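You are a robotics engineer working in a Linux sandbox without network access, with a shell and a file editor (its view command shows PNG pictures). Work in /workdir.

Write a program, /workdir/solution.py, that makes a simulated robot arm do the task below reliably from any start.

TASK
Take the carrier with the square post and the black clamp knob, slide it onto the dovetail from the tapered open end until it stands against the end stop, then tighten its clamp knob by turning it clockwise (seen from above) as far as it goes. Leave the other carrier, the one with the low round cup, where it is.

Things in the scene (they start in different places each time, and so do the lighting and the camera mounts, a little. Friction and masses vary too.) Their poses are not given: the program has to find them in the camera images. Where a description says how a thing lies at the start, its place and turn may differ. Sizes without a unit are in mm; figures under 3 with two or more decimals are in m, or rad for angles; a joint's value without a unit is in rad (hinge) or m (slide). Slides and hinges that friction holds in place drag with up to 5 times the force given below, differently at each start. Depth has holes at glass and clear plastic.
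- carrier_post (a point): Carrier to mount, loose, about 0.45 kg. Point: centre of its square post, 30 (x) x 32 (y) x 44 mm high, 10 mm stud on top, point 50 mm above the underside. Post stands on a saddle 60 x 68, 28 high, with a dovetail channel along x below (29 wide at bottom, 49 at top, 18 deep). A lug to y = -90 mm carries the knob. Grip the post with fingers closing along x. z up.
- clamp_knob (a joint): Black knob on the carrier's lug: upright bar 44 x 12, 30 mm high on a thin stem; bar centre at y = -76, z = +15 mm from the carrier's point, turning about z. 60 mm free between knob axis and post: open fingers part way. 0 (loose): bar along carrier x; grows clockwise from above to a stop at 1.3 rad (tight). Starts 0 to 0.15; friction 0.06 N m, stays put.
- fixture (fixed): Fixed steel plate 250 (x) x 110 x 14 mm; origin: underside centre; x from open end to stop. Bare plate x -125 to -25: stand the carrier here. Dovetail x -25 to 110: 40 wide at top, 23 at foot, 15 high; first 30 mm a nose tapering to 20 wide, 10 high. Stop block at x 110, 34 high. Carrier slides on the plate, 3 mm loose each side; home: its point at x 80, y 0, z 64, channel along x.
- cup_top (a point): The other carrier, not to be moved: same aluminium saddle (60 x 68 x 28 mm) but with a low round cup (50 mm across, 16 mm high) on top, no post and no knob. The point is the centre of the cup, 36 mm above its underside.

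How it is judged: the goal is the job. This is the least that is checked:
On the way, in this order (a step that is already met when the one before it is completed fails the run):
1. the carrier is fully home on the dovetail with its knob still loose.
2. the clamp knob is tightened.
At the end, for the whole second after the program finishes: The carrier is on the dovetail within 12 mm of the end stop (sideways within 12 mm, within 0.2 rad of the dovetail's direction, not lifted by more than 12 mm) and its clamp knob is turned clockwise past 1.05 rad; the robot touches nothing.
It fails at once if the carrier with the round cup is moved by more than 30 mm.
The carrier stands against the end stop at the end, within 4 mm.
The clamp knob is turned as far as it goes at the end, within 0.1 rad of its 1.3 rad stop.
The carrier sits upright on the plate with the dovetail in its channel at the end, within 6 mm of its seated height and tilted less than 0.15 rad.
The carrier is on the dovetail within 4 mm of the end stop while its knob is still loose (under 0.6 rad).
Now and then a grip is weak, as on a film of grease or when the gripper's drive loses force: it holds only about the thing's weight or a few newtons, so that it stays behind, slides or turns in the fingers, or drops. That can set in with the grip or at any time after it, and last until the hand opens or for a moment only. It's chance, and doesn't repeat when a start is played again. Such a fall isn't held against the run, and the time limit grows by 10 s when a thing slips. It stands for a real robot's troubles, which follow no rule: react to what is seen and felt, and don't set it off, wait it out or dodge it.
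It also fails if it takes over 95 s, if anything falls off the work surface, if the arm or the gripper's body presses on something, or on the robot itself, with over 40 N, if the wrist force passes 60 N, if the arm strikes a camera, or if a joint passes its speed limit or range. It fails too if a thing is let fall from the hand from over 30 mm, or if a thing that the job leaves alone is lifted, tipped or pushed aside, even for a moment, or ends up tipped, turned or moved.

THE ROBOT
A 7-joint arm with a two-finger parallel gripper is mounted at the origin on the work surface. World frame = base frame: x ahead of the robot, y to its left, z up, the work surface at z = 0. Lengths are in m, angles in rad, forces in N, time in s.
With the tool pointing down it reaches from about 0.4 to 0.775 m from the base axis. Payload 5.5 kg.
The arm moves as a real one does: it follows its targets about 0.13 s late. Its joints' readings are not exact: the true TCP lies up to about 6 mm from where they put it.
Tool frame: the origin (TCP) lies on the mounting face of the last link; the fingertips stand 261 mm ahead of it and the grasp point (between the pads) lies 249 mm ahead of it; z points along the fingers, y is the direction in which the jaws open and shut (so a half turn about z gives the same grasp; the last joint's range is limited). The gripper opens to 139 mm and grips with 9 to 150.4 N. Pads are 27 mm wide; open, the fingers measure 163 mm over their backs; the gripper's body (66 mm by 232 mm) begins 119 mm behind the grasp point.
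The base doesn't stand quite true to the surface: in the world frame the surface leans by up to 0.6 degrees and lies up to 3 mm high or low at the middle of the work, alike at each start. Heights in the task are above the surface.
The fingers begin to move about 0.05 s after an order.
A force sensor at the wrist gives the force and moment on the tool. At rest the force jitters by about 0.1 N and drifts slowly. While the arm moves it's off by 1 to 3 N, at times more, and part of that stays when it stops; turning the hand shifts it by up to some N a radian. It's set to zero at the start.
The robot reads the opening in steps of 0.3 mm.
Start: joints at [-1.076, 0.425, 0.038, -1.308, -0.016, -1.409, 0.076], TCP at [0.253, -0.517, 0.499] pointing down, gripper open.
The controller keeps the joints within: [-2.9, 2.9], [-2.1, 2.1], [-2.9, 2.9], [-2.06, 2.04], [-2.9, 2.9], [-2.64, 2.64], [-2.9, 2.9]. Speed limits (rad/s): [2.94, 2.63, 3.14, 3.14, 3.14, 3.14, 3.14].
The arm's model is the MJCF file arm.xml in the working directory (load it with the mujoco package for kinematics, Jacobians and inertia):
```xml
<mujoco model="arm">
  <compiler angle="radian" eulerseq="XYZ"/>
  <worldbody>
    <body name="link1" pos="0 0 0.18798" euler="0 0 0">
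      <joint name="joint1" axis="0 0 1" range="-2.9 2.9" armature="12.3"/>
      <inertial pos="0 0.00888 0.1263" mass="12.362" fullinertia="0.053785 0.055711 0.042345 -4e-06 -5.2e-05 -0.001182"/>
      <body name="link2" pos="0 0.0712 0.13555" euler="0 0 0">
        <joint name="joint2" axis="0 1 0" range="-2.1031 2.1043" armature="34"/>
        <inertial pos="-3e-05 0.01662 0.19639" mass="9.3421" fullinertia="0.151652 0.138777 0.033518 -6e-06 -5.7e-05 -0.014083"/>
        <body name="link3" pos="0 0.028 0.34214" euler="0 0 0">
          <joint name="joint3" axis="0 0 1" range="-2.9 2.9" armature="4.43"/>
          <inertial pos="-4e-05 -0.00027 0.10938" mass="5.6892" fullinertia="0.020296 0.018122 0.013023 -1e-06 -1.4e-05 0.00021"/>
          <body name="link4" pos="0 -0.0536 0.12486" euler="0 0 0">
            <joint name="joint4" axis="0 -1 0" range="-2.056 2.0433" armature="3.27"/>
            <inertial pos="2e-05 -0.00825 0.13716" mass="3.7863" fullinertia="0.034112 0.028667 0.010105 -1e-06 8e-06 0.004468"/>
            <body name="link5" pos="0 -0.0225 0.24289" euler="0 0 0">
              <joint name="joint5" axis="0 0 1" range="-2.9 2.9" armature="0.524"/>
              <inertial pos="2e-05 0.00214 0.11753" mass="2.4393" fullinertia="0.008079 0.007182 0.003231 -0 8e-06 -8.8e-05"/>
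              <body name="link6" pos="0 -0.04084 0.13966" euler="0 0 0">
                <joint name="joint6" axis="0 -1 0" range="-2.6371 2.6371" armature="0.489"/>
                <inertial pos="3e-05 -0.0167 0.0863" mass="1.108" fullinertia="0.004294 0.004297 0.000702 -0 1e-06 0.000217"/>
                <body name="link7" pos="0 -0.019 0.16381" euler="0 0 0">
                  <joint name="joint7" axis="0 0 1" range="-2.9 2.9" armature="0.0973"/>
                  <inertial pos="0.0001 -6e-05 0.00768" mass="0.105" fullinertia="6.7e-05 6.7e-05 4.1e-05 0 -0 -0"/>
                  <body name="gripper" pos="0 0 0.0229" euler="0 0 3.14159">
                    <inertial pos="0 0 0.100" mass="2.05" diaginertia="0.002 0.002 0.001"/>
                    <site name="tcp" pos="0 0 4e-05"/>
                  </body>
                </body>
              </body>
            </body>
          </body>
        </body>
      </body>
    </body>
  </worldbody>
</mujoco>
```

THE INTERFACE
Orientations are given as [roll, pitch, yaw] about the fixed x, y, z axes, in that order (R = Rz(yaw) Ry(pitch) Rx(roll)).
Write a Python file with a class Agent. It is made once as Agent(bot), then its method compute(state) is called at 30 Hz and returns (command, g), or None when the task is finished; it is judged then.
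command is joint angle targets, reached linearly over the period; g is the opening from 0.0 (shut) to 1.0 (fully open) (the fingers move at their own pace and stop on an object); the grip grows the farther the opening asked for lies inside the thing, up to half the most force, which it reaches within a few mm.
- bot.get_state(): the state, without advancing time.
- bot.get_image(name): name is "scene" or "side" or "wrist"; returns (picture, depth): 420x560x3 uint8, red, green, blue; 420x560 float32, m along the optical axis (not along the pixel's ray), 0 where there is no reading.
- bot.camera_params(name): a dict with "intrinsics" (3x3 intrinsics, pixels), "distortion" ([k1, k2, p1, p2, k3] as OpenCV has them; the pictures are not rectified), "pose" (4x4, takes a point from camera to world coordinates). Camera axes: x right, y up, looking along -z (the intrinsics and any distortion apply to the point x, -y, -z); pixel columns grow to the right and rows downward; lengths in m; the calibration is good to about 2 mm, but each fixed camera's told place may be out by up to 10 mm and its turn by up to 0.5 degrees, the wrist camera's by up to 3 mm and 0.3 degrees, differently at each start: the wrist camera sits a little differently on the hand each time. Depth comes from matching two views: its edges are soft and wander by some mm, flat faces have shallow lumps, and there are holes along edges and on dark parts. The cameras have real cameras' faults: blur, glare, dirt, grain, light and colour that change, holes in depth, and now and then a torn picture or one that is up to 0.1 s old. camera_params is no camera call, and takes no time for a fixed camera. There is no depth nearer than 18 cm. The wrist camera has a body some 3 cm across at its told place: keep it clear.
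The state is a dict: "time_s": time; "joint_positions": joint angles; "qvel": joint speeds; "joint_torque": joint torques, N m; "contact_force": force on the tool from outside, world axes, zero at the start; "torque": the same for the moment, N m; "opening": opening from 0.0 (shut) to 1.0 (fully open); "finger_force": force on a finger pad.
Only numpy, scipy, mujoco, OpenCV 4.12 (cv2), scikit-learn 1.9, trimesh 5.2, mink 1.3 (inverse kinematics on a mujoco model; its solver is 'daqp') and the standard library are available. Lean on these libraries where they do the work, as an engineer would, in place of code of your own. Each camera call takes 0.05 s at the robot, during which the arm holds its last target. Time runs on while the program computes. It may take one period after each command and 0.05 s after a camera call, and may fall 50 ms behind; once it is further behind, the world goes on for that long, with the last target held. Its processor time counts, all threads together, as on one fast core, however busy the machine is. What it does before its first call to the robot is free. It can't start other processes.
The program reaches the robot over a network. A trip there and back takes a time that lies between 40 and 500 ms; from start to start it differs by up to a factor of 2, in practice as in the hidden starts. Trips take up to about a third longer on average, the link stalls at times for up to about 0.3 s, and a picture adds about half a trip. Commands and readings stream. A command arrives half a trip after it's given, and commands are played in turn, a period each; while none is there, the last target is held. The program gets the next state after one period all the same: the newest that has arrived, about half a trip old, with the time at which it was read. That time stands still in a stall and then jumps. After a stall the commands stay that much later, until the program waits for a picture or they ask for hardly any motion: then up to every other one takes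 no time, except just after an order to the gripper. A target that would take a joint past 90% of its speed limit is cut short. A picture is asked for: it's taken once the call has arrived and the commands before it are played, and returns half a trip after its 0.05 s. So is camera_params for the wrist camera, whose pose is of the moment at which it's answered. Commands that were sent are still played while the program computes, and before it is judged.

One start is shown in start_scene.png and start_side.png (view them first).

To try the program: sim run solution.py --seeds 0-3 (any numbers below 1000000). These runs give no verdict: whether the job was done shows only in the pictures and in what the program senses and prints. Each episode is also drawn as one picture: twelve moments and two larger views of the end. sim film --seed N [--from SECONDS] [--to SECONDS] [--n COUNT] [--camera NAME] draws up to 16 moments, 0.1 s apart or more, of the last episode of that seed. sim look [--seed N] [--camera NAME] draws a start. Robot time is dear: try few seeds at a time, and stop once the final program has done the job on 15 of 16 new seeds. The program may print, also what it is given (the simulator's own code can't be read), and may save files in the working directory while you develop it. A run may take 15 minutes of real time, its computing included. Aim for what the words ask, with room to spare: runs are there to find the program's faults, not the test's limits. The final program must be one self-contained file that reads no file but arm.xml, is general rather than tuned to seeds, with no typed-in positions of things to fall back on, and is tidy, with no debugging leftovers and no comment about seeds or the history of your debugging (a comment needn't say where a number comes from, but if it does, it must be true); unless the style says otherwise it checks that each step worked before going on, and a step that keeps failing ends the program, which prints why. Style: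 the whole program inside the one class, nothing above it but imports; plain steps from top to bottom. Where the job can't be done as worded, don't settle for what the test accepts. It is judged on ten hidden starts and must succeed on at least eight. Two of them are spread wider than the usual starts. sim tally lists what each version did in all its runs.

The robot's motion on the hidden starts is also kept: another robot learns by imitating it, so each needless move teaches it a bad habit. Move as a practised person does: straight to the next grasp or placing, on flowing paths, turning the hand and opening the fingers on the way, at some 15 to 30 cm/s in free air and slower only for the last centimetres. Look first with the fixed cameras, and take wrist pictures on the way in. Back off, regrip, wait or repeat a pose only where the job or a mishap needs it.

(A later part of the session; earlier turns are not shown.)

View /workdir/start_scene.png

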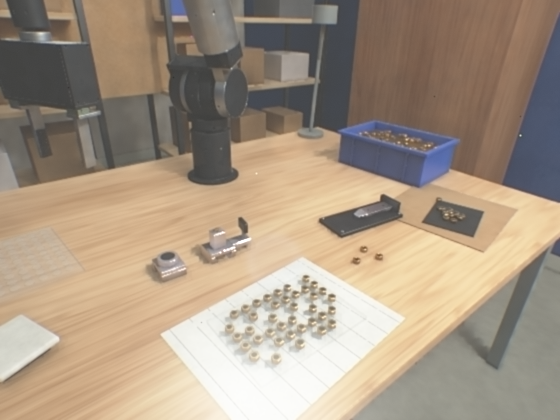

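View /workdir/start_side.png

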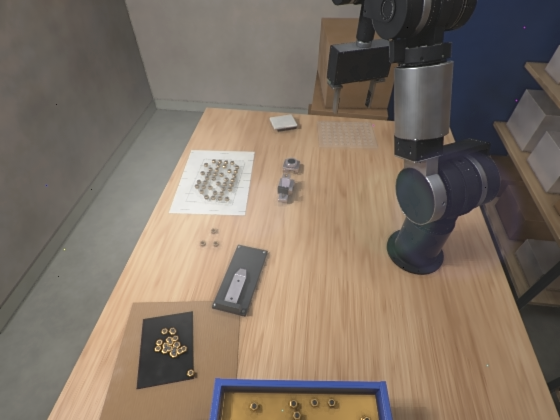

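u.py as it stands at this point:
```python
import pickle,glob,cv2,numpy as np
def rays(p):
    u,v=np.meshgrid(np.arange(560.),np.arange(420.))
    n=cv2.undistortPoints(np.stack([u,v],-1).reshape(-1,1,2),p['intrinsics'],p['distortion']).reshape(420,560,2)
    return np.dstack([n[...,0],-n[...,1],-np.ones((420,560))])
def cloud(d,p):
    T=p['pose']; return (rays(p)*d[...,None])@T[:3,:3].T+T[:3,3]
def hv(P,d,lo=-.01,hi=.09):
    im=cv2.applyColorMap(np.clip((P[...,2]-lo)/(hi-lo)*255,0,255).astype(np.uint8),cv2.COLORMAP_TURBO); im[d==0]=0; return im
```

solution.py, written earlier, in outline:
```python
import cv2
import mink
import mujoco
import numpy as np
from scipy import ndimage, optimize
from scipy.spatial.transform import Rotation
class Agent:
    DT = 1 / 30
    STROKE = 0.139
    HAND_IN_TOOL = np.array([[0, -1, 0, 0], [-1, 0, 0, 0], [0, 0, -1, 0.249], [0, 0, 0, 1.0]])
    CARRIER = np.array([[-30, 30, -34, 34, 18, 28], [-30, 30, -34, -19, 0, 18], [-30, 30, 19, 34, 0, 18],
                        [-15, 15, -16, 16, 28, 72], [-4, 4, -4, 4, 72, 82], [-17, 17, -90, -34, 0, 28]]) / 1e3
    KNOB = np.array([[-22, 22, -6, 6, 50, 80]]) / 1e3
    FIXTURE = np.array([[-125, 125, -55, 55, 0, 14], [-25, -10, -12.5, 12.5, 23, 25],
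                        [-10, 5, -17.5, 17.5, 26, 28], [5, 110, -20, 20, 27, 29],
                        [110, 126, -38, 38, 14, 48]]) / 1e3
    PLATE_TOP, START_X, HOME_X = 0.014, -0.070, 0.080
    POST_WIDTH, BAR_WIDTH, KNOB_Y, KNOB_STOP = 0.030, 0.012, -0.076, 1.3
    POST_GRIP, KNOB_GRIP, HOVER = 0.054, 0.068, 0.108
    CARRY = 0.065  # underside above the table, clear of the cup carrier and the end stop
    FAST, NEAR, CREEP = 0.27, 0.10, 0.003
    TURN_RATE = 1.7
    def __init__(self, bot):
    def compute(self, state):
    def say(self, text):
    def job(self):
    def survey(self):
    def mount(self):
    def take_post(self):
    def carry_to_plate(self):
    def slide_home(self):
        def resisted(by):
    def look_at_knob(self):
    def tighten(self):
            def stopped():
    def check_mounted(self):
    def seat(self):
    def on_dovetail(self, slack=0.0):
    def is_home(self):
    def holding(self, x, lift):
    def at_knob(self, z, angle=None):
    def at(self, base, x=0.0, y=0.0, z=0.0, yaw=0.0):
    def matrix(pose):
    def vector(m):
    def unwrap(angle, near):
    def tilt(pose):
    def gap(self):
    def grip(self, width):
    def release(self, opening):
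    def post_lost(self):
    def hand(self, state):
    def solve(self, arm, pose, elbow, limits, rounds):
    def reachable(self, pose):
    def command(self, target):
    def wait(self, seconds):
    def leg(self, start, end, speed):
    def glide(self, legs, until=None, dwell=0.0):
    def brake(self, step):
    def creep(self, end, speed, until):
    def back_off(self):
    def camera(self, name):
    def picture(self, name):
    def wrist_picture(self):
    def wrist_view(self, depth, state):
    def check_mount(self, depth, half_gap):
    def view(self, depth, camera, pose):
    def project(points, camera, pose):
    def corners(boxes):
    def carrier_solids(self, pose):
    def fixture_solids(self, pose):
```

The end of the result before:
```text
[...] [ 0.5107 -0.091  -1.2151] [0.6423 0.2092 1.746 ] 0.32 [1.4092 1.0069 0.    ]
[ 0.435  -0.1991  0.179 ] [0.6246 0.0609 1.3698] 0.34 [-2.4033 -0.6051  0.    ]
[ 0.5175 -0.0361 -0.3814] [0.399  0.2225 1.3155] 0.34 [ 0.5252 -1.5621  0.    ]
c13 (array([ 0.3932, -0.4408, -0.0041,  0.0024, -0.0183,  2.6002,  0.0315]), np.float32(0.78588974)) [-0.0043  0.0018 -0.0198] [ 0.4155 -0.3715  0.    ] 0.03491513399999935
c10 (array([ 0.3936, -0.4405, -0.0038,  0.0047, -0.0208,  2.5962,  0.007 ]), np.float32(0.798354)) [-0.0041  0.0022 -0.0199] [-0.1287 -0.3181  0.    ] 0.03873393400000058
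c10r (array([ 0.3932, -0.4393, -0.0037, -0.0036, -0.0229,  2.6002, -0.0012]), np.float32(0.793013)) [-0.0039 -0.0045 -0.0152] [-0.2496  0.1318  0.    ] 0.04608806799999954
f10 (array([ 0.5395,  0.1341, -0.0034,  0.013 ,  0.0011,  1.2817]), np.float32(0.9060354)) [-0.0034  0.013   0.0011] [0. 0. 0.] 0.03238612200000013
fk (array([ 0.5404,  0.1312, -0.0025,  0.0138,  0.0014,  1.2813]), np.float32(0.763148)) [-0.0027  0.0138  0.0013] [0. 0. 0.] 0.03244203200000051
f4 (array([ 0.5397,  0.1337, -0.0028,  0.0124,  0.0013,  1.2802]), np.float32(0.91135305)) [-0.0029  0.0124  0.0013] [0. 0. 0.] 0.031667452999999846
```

```bash
cd /workdir; cat > mkdev.sh <<'E'
cat solution.py > dev.py
cat >> dev.py <<'F'


import pickle, time, sys
Base = Agent
class Agent(Base):
    def __init__(s, bot):
        super().__init__(bot); s.log=[]; s.pics=[]; s.fits=[]; s.name='/workdir/data/r_%d.pkl'%time.time_ns(); s.done=False
    def where(s):
        g=s.steps; n=[]
        while g is not None: n.append(g.gi_code.co_name); g=g.gi_yieldfrom
        return '/'.join(n[1:])
    def wrist_view(s,depth,state):
        v=super().wrist_view(depth,state); s.pics.append((depth,state,s.camera_in_hand.copy())); return v
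    def refine(s,view,solids,pose,others=(),lean=True):
        r=super().refine(view,solids,pose,others,lean); s.fits.append((len(s.pics)-1,pose.copy(),r[0].copy(),r[1],others)); return r
    def compute(s,st):
        r=super().compute(st)
        s.log.append(dict(st,target=s.target.copy(),q=s.arm.q.copy(),g=s.opening,where=s.where()))
        if r is None or (np.linalg.norm(st['contact_force'])>45 and len(s.log)%3==0):
            pickle.dump(dict(log=s.log,pics=s.pics,fits=s.fits,cam=s.cameras['wrist']),open(s.name,'wb'))
            if not s.done: print(s.name); s.done=True
        return r
F
E
sh mkdev.sh; sim run dev.py --seeds 0-2
```

```text
seed 0: ran (24.33 s, 0.58 s of it while the program computed)
  peaks (forces smoothed over 0.04 s; joint_speed as a share of its limit): {'wrist_N': 9.9, 'joint_speed': 0.57}
  printed:
     15.9 s  carrier -0.7 mm from the stop, knob at -0.00 rad
     22.8 s  stopped: the wrist camera does not show the carrier on the fixture
    /workdir/data/r_1799213872759149837.pkl
seed 1: ran (29.83 s, 0.43 s of it while the program computed)
  peaks (forces smoothed over 0.04 s; joint_speed as a share of its limit): {'wrist_N': 13.01, 'joint_speed': 0.54}
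  printed:
      7.2 s  the carrier slipped out of the fingers
     22.3 s  carrier -1.5 mm from the stop, knob at 0.11 rad
     28.3 s  stopped: the wrist camera does not show the fixture where it is expected
    /workdir/data/r_1799213872699487214.pkl
seed 2: ran (26.35 s, 0.53 s of it while the program computed)
  peaks (forces smoothed over 0.04 s; joint_speed as a share of its limit): {'wrist_N': 11.72, 'joint_speed': 0.57}
  printed:
     17.3 s  carrier -0.1 mm from the stop, knob at 0.15 rad
     24.8 s  stopped: the wrist camera does not show the carrier on the fixture
    /workdir/data/r_1799213872700811885.pkl
seed 0 drawn, picture: /workdir/pics/film_18_0.png
seed 1 drawn, picture: /workdir/pics/film_18_1.png
seed 2 drawn, picture: /workdir/pics/film_18_2.png
3 run
```

View /workdir/pics/film_18_1.png

```bash
cd /workdir; cat > pl.py <<'E'
from u import *
import sys
from solution import Agent
np.set_printoptions(precision=1,suppress=True,linewidth=220)
def load(f):
    D=pickle.load(open(f,'rb')); a=Agent(None); a.cameras['wrist']=D['cam']; a.mount_checked=True; return D,a
def plot(f,W=1800,H=420):
    D,a=load(f); L=D['log']; t=np.array([l['time_s'] for l in L]); img=np.full((H,W,3),255,'u1'); X=(t/t[-1]*(W-1))
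    def line(y,c): cv2.polylines(img,[np.c_[X,H/2-y].astype(np.int32)],False,c,1,cv2.LINE_AA)
    for k in range(-20,21,5): cv2.line(img,(0,int(H/2-k*10)),(W,int(H/2-k*10)),(220,220,220))
    F=np.array([l['contact_force'] for l in L])
    for i,c in enumerate([(0,0,255),(0,160,0),(255,0,0)]): line(F[:,i]*10,c)
    line(np.array([l['torque'][2] for l in L])*100,(200,0,200)); line(np.array([l['finger_force'] for l in L])*2.5,(0,150,255)); line(np.array([l['opening'] for l in L])*139*2.5,(0,0,0))
    w='';n=0
    for x,l in zip(X,L):
        if l['where']!=w: w=l['where']; n+=1; cv2.line(img,(int(x),0),(int(x),H),(200,200,200)); cv2.putText(img,w.split('/')[-1]+' %.1f'%l['time_s'],(int(x),H-5-12*(n%4)),0,.35,(0,0,0))
    return img
def views(f):
    D,a=load(f); out=[]
    for i,(d,st,m) in enumerate(D['pics']):
        a.camera_in_hand=m; v=a.wrist_view(d,st); sol=[]
        for k,p0,p,q,o in D['fits']:
            if k==i:
                print(i,'%.1f'%st['time_s'],'car' if len(p)>6 else 'fix',p*1e3,'d',(p-p0)*1e3,'q %.2f'%q); sol=(a.carrier_solids(p) if len(p)>6 else a.fixture_solids(p))+list(o)
        h,s,draw=a.window(v,sol or a.fixture_solids(np.zeros(6)),1000,1)
        A=cv2.applyColorMap(np.clip((h+.01)*2200,0,255).astype('u1'),cv2.COLORMAP_TURBO); B=cv2.applyColorMap(np.clip((h-draw(sol))*12800+128,0,255).astype('u1'),cv2.COLORMAP_JET)
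        A[s==0]=0;B[s==0]=0; out.append(np.vstack([A[70:300,60:480],B[70:300,60:480]]))
    return out
if __name__=='__main__':
    fs=sorted(glob.glob('data/r_*.pkl'))[-int(sys.argv[1]):] if sys.argv[1].isdigit() else sys.argv[1:]
    cv2.imwrite('o.png',np.vstack([plot(f) for f in fs]))
    r=[]
    for f in fs: print(f); v=views(f); r.append(np.hstack(v[:2]+v[-3:][-(len(v)-2):] if len(v)>2 else v))
    W=max(x.shape[1] for x in r); cv2.imwrite('o2.png',np.vstack([np.pad(x,((0,0),(0,W-x.shape[1]),(0,0))) for x in r]))
E
python pl.py 3
```

View /workdir/o.png

View /workdir/o2.png

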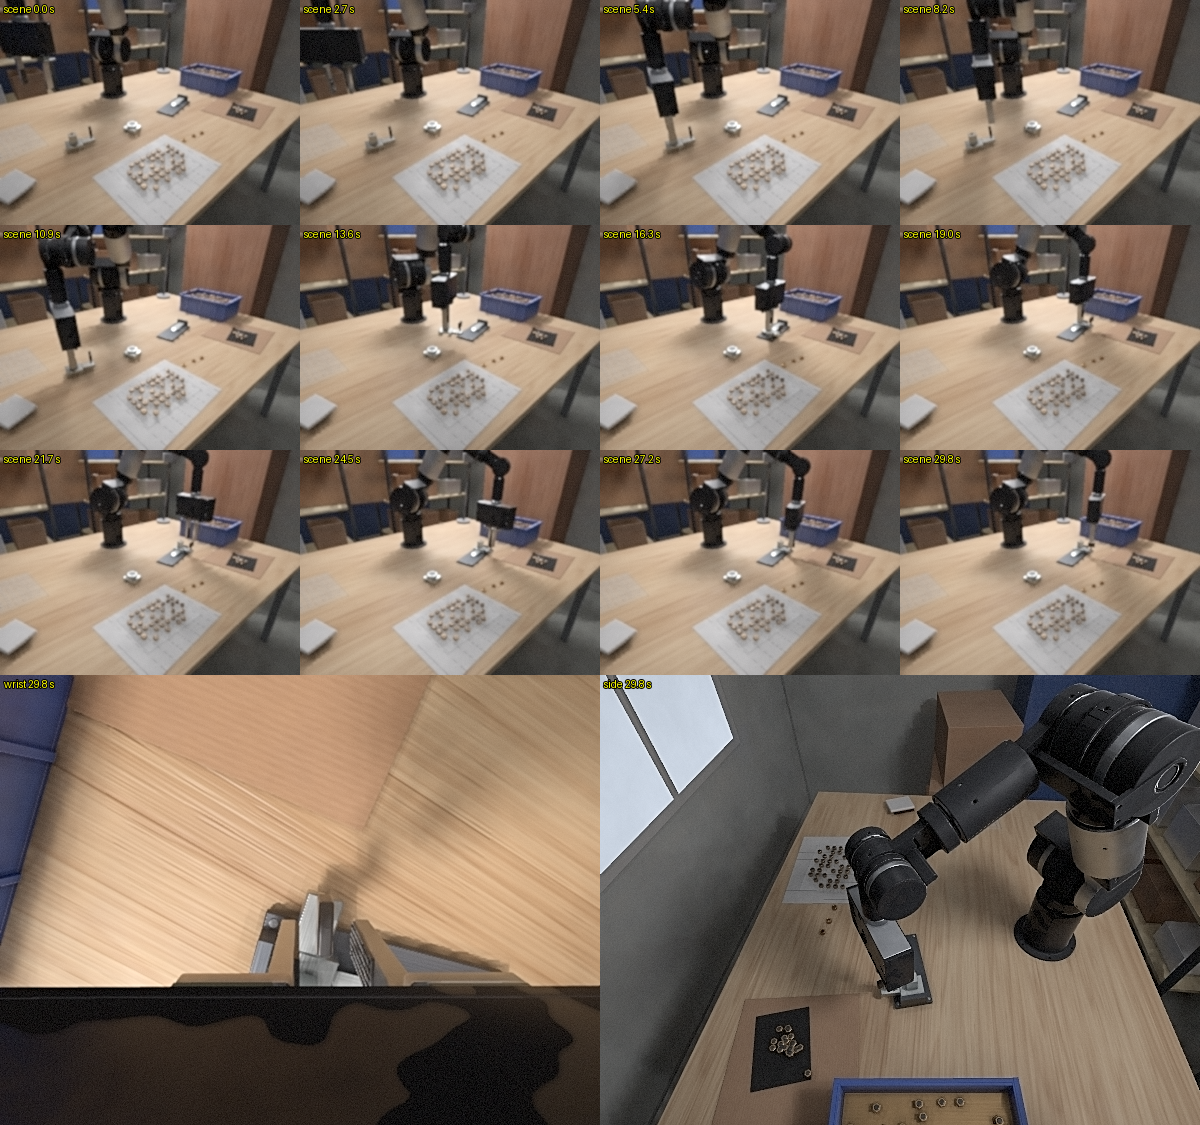

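```text
data/r_1799213872699487214.pkl
0 4.4 car [ 451.3 -470.2   -4.6   -1.7  -13.9 2932.    99.7] d [-5.   1.3  0.1  0.   2.1  0.  29.7] q 0.81
1 9.3 car [ 450.9 -469.5   -3.6   -1.2  -13.9 2940.   122. ] d [-0.7 -5.4 -0.  -0.5  1.4 26.7 22.3] q 0.83
2 14.8 fix [ 441.7  168.7   -3.4   15.9   -2.1 1838.5] d [-7.5  0.   0.2  0.   0.   5.3] q 0.89
2 14.8 car [ 466.5  101.1   65.1    3.6    3.1 1824.8  120. ] d [-1.   0.3 -0.2  3.9  3.1 -7.8 -2. ] q 0.77
3 22.3 car [ 420.9  243.4   11.4   22.7    1.8 1835.5  112.8] d [ 0.2 -2.3 -0.2 13.  -3.2 -2.8 -9.3] q 0.71
3 22.3 fix [ 444.6  165.3   -2.5    9.7    4.9 1849.1] d [ 2.9 -3.5 -0.5  0.   0.  10.6] q 0.54
4 28.3 car [ 419.5  245.    11.8   27.4    2.  1781.6 1269.2] d [ -1.4   1.7   1.3  18.6   3.2 -53.9 -30.8] q 0.62
4 28.3 fix [ 442.2  165.8   -2.9    8.8   -1.3 1842.4] d [-2.4  0.5  0.7  0.   0.  -6.7] q 0.41
data/r_1799213872700811885.pkl
0 3.8 car [ 467.3 -403.1   -3.2    7.3   17.3  123.9  110.2] d [-10.2  -1.6  -0.3  -0.    4.4   6.1  40.2] q 0.79
1 9.2 fix [ 477.4  199.6   -2.3   10.4    5.  1320.5] d [-10.5  -6.4  -0.7   0.    0.   29.6] q 0.86
1 9.2 car [ 468.2  138.4   65.5    0.1   -1.6 1294.6  111. ] d [-0.5 -0.1  0.3  0.2 -1.1  4.3  0.8] q 0.75
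2 17.3 car [ 497.3  276.1   11.3   13.6   22.5 1325.6  147.5] d [-0.5 -2.3 -0.   8.5 21.1  5.6 37.3] q 0.77
2 17.3 fix [ 478.1  198.4   -2.9    5.1    1.4 1320.6] d [ 0.7 -1.2 -0.4  0.   0.   0.1] q 0.56
3 23.1 car [ 495.6  278.4   12.8   28.9    7.2 1290.7 1313.7] d [ -1.7   2.2   0.1  21.    5.2 -34.9  13.7] q 0.59
4 23.9 car [ 497.1  279.    13.2   27.2   15.5 1280.3 1305.7] d [ -0.2   2.9  -0.4  20.6  14.8 -45.3   5.7] q 0.56
5 24.8 car [ 496.4  278.5   13.    25.4   16.  1290.  1289.4] d [ -0.9   2.3  -0.4  19.7  15.5 -35.6 -10.6] q 0.58
data/r_1799213872759149837.pkl
0 3.7 car [ 393.1 -441.1   -4.1    4.9  -16.  2606.3   40.4] d [ -0.2   3.4   0.3   3.6   4.3 -19.3 -29.6] q 0.80
1 8.7 fix [ 539.5  134.    -3.9   13.4    1.3 1281. ] d [-2.5 -3.2 -0.1  0.   0.   5.3] q 0.88
1 8.7 car [ 519.6   71.6   64.6   46.9   -8.  1281.4    4.6] d [ -2.2   1.3  -1.1  47.7  -7.3   5.9 -35.8] q 0.77
2 15.9 car [ 561.4  207.8   10.9   18.7   14.5 1273.8   -3.9] d [ -1.1  -2.4   0.4   4.3  12.3  -7.1 -44.2] q 0.74
2 15.9 fix [ 540.2  129.8   -3.2   14.4    2.3 1285.5] d [ 0.7 -4.2  0.1  0.   0.   4.4] q 0.57
3 21.4 car [ 561.4  210.2   10.5   19.7    5.5 1226.2 1267.9] d [ -0.    2.5  -1.3  -0.4   5.2 -47.6 -32.1] q 0.59
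4 22.1 car [ 561.5  210.1   12.3   29.7  -15.9 1248.2 1287.8] d [  0.1   2.3  -0.5  11.5 -14.9 -25.6 -12.2] q 0.60
5 22.8 car [ 561.6  209.    11.6   21.5    4.2 1249.5 1303.9] d [  0.1   1.2  -1.2   3.1   5.4 -24.3   3.9] q 0.60
```

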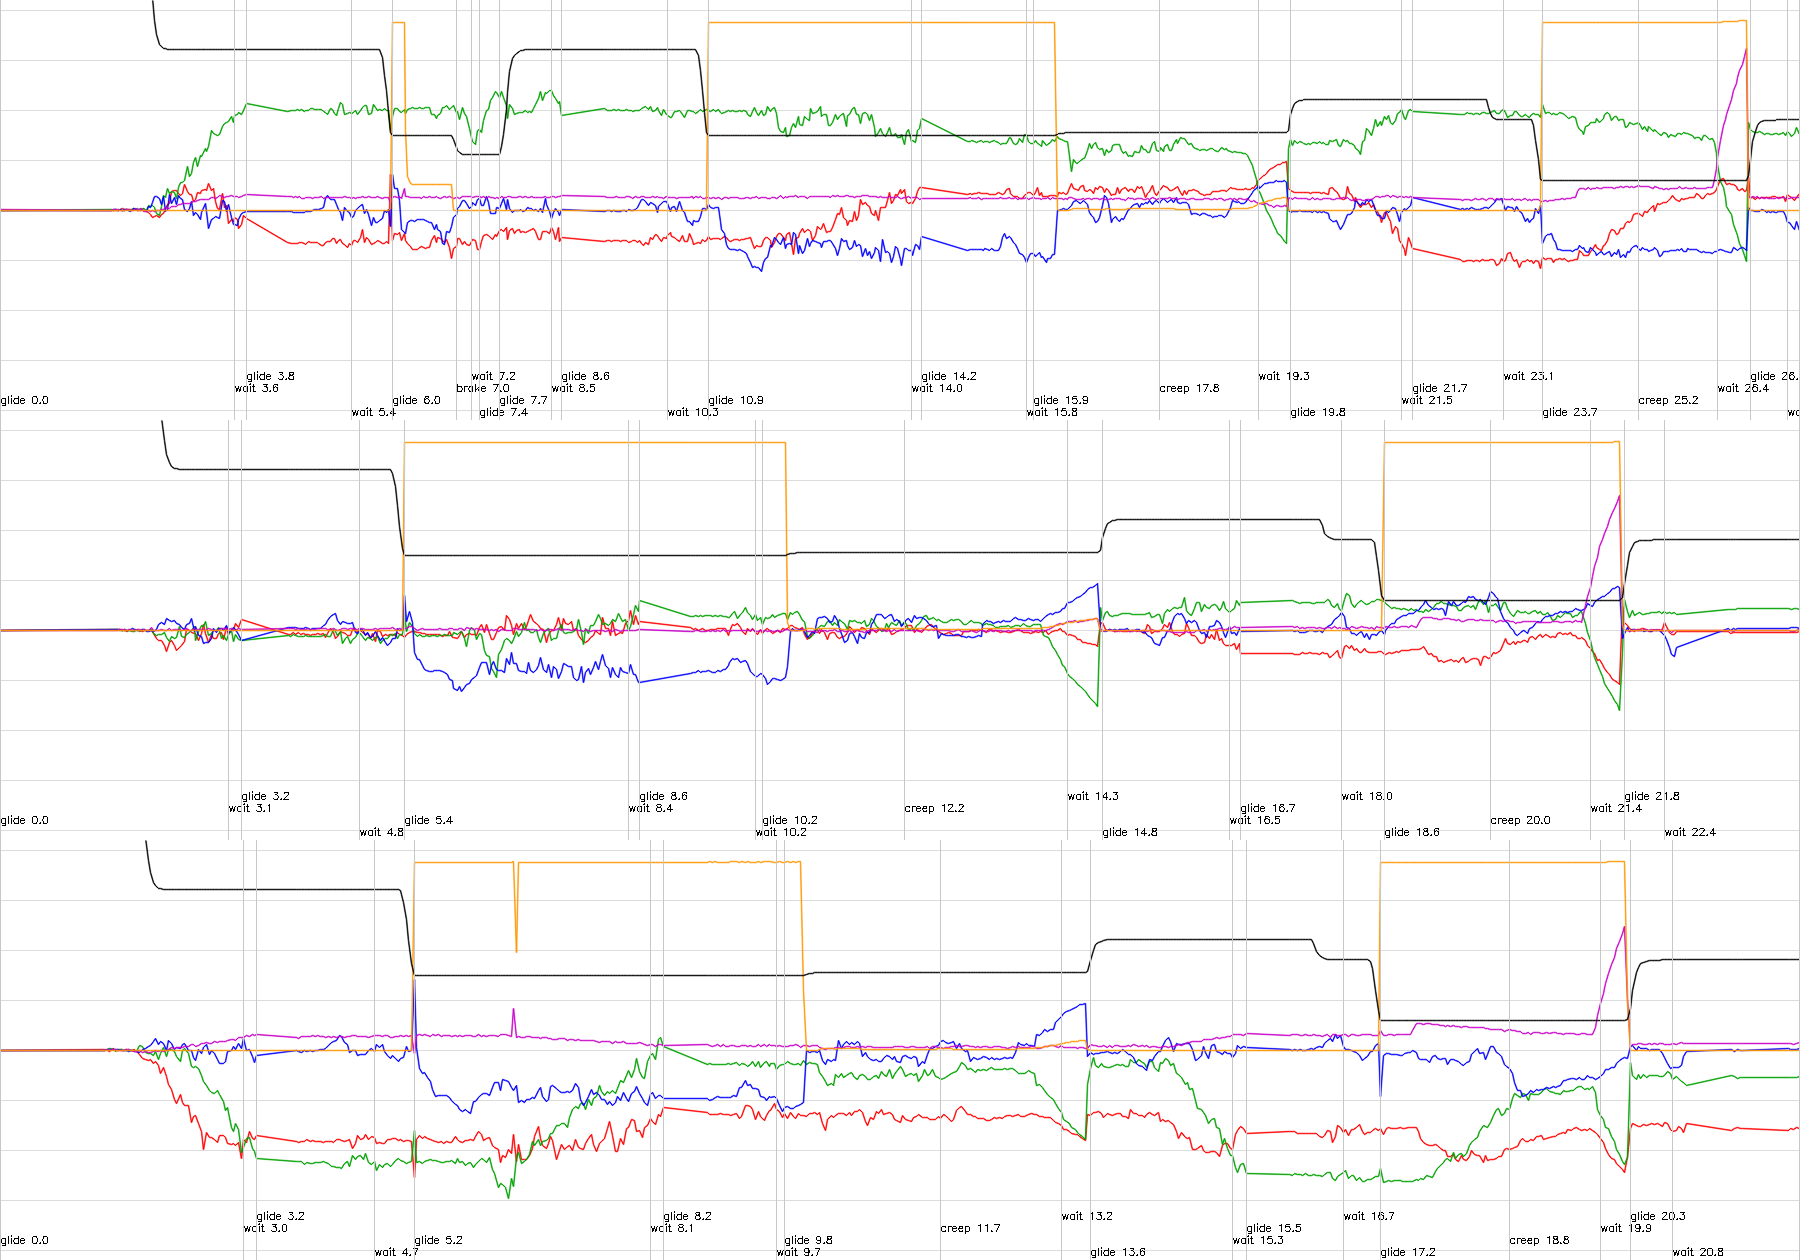

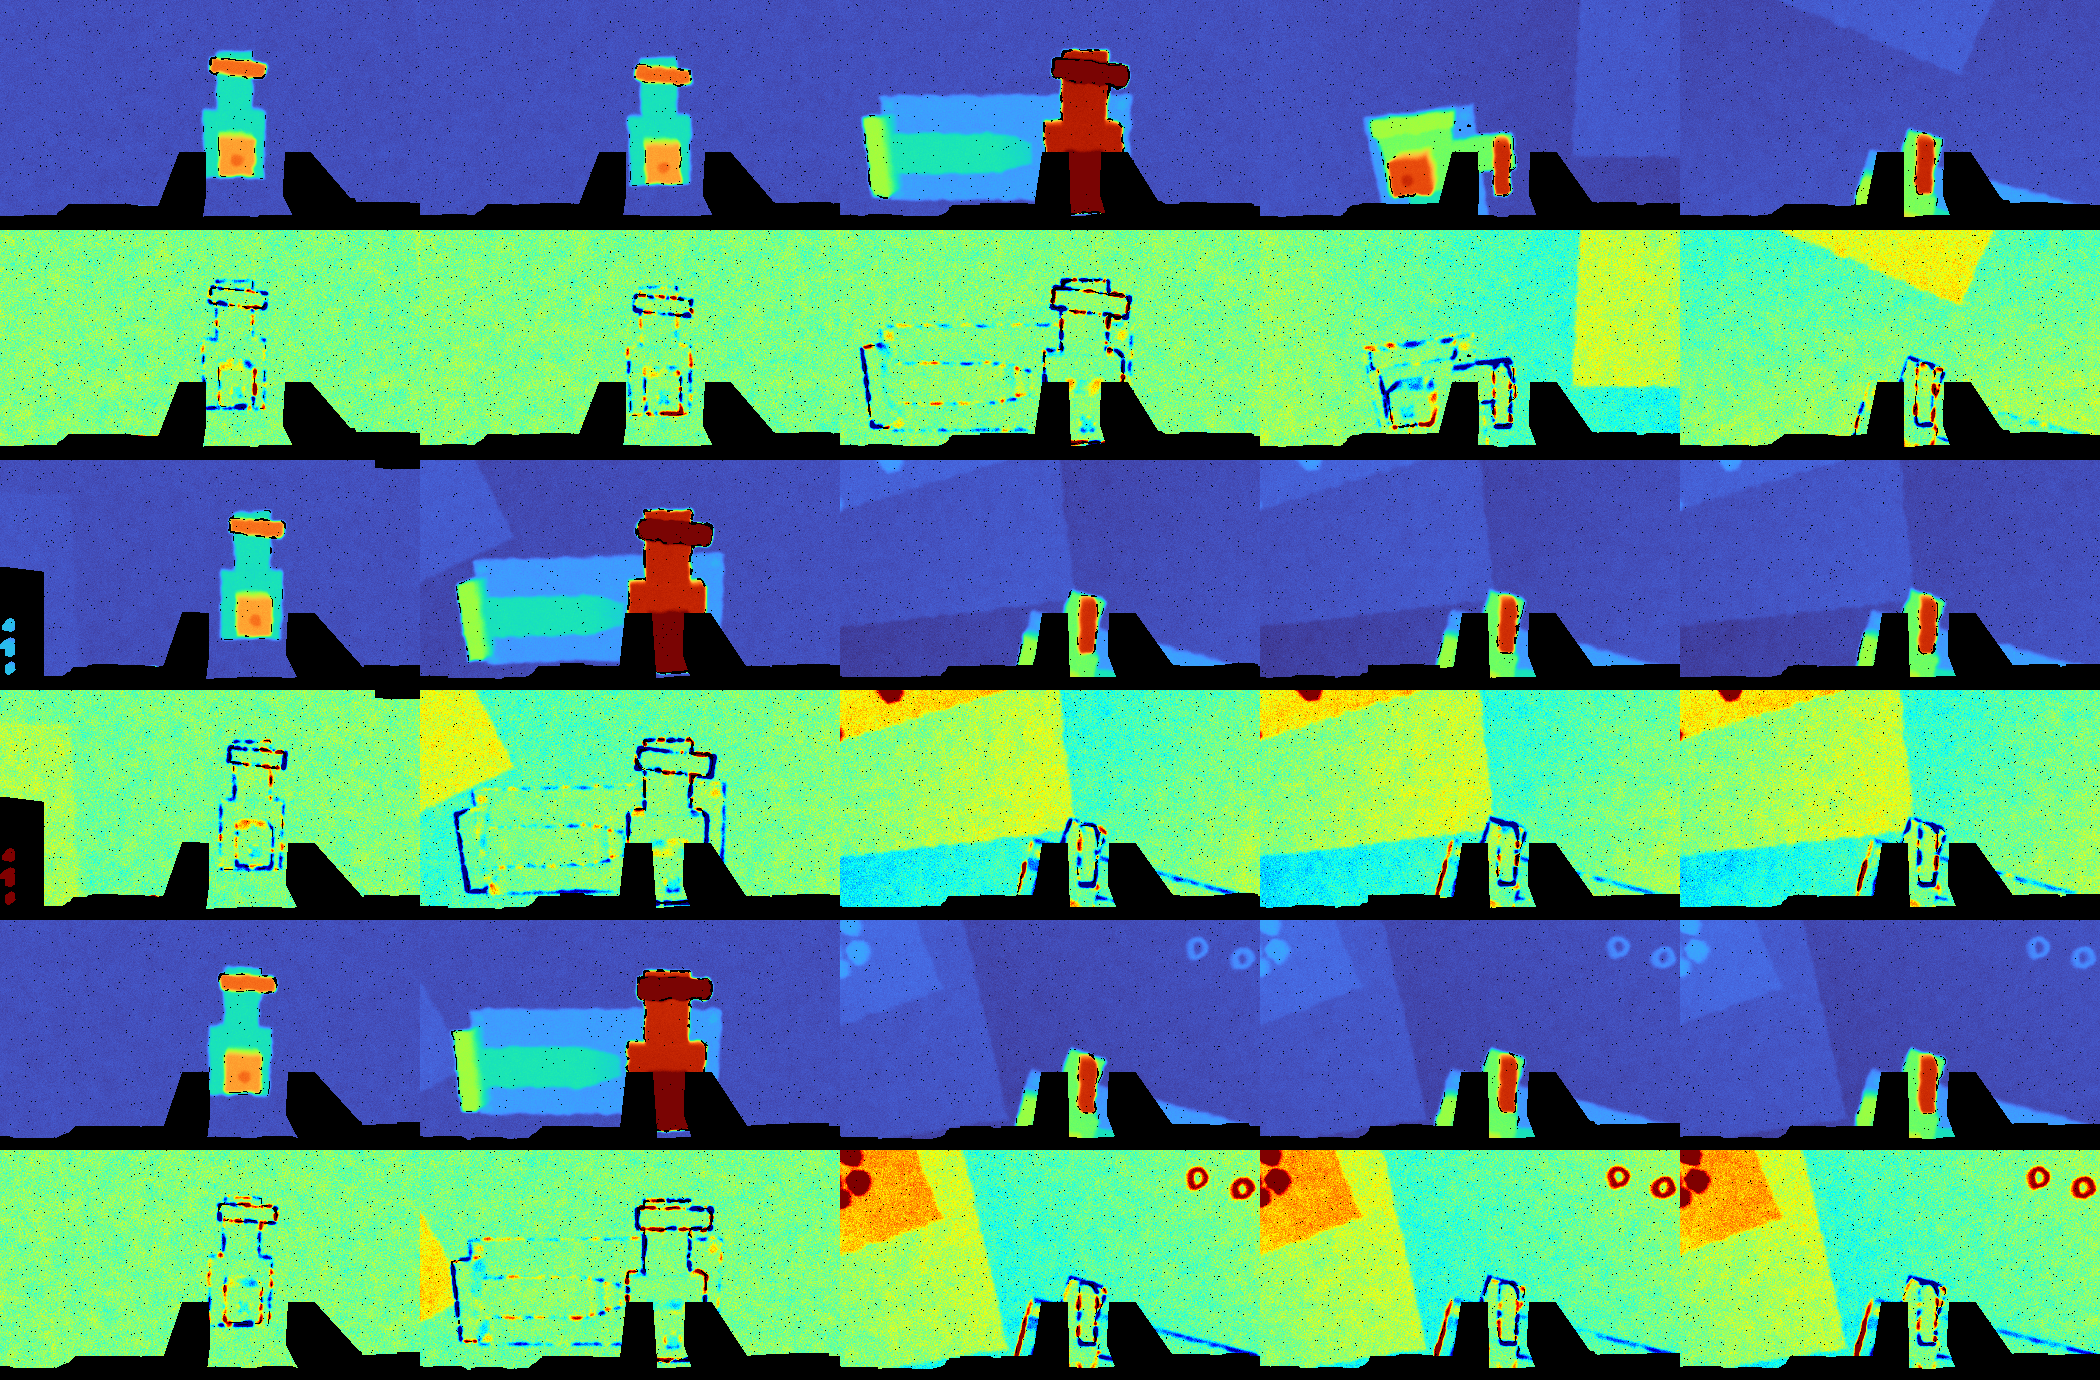

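```bash
cd /workdir; cat > dims.py <<'E'
from pl import *
from scipy import optimize
items=[]
for f in sorted(glob.glob('data/r_*.pkl'))[-8:]:
    D,a=load(f)
    for i,(d,st,m) in enumerate(D['pics']):
        a.camera_in_hand=m; v=a.wrist_view(d,st); c=[p for k,_,p,q,o in D['fits'] if k==i and len(p)>6 and q>.65]; fx=[p for k,_,p,q,o in D['fits'] if k==i and len(p)==6]
        if c: items.append([v,c[-1],fx[-1] if fx else None])
names='lugw lugy lugz stud sx1 sw kw kt kz sadx sady postx posty platey dw'.split()
x=np.array([17,90,0,4,126,38,22,6,50,30,34,15,16,55,20.])
def setd(x):
    lw,ly,lz,stud,sx,sw,kw,kt,kz,ax,ay,px,py,pw,dw=x
    a.CARRIER=np.array([[-ax,ax,-ay,ay,18,28],[-ax,ax,-ay,-19,0,18],[-ax,ax,19,ay,0,18],[-px,px,-py,py,28,72],[-stud,stud,-stud,stud,72,82],[-lw,lw,-ly,-33,lz,28]])/1e3
    a.KNOB=np.array([[-kw,kw,-kt,kt,kz,80]])/1e3; F=Agent.FIXTURE.copy(); F[4]=np.array([110,sx,-sw,sw,14,48])/1e3; F[0,2:4]=[-pw/1e3,pw/1e3]; F[3,2:4]=[-dw/1e3,dw/1e3]; a.FIXTURE=F
sol=lambda it:a.carrier_solids(it[1])+(a.fixture_solids(it[2]) if it[2] is not None else [])
for rnd in range(4):
    setd(x); qs=[]
    for it in items:
        if it[2] is not None: it[2],q=a.refine(it[0],a.fixture_solids,it[2],a.carrier_solids(it[1])); qs.append(q)
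        it[1],q=a.refine(it[0],a.carrier_solids,it[1],a.fixture_solids(it[2]) if it[2] is not None else ()); qs.append(q)
    W=[a.window(it[0],sol(it),6,1) for it in items]
    def r(x):
        setd(x); return np.concatenate([(cv2.GaussianBlur((w[0]-w[2](sol(it)))*w[1],(0,0),1.5))[::2,::2].ravel() for w,it in zip(W,items)])*1e3
    st=np.full(len(x),.5); st[[2,8]]=3
    x=optimize.least_squares(r,x,lambda x:np.array([(r(x+d)-r(x-d))/2/d.sum() for d in np.diag(st)]).T,loss='soft_l1',f_scale=3,max_nfev=5).x
    print(dict(zip(names,x.round(1).tolist())),np.mean(qs))
E
OMP_NUM_THREADS=1 python dims.py
cat solution.py > exp.py; cat >> exp.py <<'E'
Base=Agent
class Agent(Base):
    def mount(s):
        yield from s.take_post()
        t0=s.target[:6].copy()
        for ins in (.1,.4,.8,1.5,2.5):
            s.opening=.033; yield from s.glide([(t0,.05)]); s.opening=.03-ins/1e3; yield from s.wait(1.)
            f0=s.state['contact_force'][2]; ff=s.state['finger_force']; F=[]
            def u(): F.append(s.state['contact_force'][2]-f0); return F[-1]>25
            yield from s.creep(t0-[0,0,.004,0,0,0],.002,u)
            print(ins,ff,s.gap(),np.round(F[::6],1))
            s.opening=.033; yield from s.wait(.3)
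        raise RuntimeError('x')
E
sim run exp.py --seeds 3-4
```

```text
{'lugw': 16.7, 'lugy': 89.9, 'lugz': 6.9, 'stud': 3.6, 'sx1': 125.3, 'sw': 37.6, 'kw': 21.3, 'kt': 6.0, 'kz': 53.3, 'sadx': 29.7, 'sady': 33.8, 'postx': 15.1, 'posty': 15.9, 'platey': 54.7, 'dw': 19.9} 0.7600761
{'lugw': 16.8, 'lugy': 89.7, 'lugz': 12.0, 'stud': 3.4, 'sx1': 124.9, 'sw': 37.6, 'kw': 21.4, 'kt': 6.0, 'kz': 51.5, 'sadx': 29.7, 'sady': 33.8, 'postx': 15.0, 'posty': 16.0, 'platey': 54.6, 'dw': 19.9} 0.77435
{'lugw': 16.8, 'lugy': 89.7, 'lugz': 12.0, 'stud': 3.4, 'sx1': 124.9, 'sw': 37.6, 'kw': 21.4, 'kt': 6.0, 'kz': 51.5, 'sadx': 29.7, 'sady': 33.8, 'postx': 15.0, 'posty': 16.0, 'platey': 54.6, 'dw': 19.9} 0.7783044
{'lugw': 16.8, 'lugy': 89.7, 'lugz': 15.0, 'stud': 3.4, 'sx1': 124.8, 'sw': 37.7, 'kw': 21.4, 'kt': 6.0, 'kz': 53.2, 'sadx': 29.7, 'sady': 33.8, 'postx': 15.0, 'posty': 16.0, 'platey': 54.6, 'dw': 19.9} 0.7790698
seed 3: ran (24.8 s, 0.17 s of it while the program computed)
  peaks (forces smoothed over 0.04 s; joint_speed as a share of its limit): {'wrist_N': 36.15, 'joint_speed': 0.43}
  printed:
    0.1 6.0598475486040115 0.02991255948089402 [ 0.  -0.1 -0.7 -0.7  3.8 10.3 13.1 13.7 12.8 12.6]
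    0.4 17.06919550895691 0.02991255948089402 [ 0.   0.   0.  -0.   0.  -0.1  6.8 19.9 21.4]
    0.8 31.75450623035431 0.02991255948089402 [ 0.  -0.  -0.2 -0.1 -0.   0.2  0.2 18.7 20.4]
    1.5 57.456985116004944 0.02991255948089402 [ 0.   0.   0.1  0.1  0.1  0.1  0.  17.2 19.1]
    2.5 75.19347667694092 0.02991255948089402 [ 0.  -0.1 -0.  -0.  -0.1 -0.2 -0.1 15.7 17.4 25. ]
     23.1 s  stopped: x
seed 4: ran (23.42 s, 0.21 s of it while the program computed)
  peaks (forces smoothed over 0.04 s; joint_speed as a share of its limit): {'wrist_N': 32.96, 'joint_speed': 0.43}
  printed:
    0.1 7.743969708681107 0.02991255948089402 [ 0.   0.3  0.4  1.1  5.9  9.8 10.3 10.2 10.2 10.3 10.3]
    0.4 17.473084330558777 0.02991255948089402 [ 0.   0.2  0.1  0.1  0.3  0.4 20.3 22. ]
    0.8 31.821320056915283 0.02991255948089402 [ 0.   0.   0.  -0.1  0.1  0.2 17.6 18.3 24.1]
    1.5 57.43100345134735 0.02991255948089402 [ 0.   0.  -0.1  0.  -0.1 -0.  15.9 16.5 22.6 26.6]
    2.5 75.12501955032349 0.02991255948089402 [ 0.  -0.1 -0.1 -0.   0.  -0.1 17.1 17.7 24.2]
     21.9 s  stopped: x
seed 3 drawn, picture: /workdir/pics/film_20_3.png
seed 4 drawn, picture: /workdir/pics/film_20_4.png
2 run
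```

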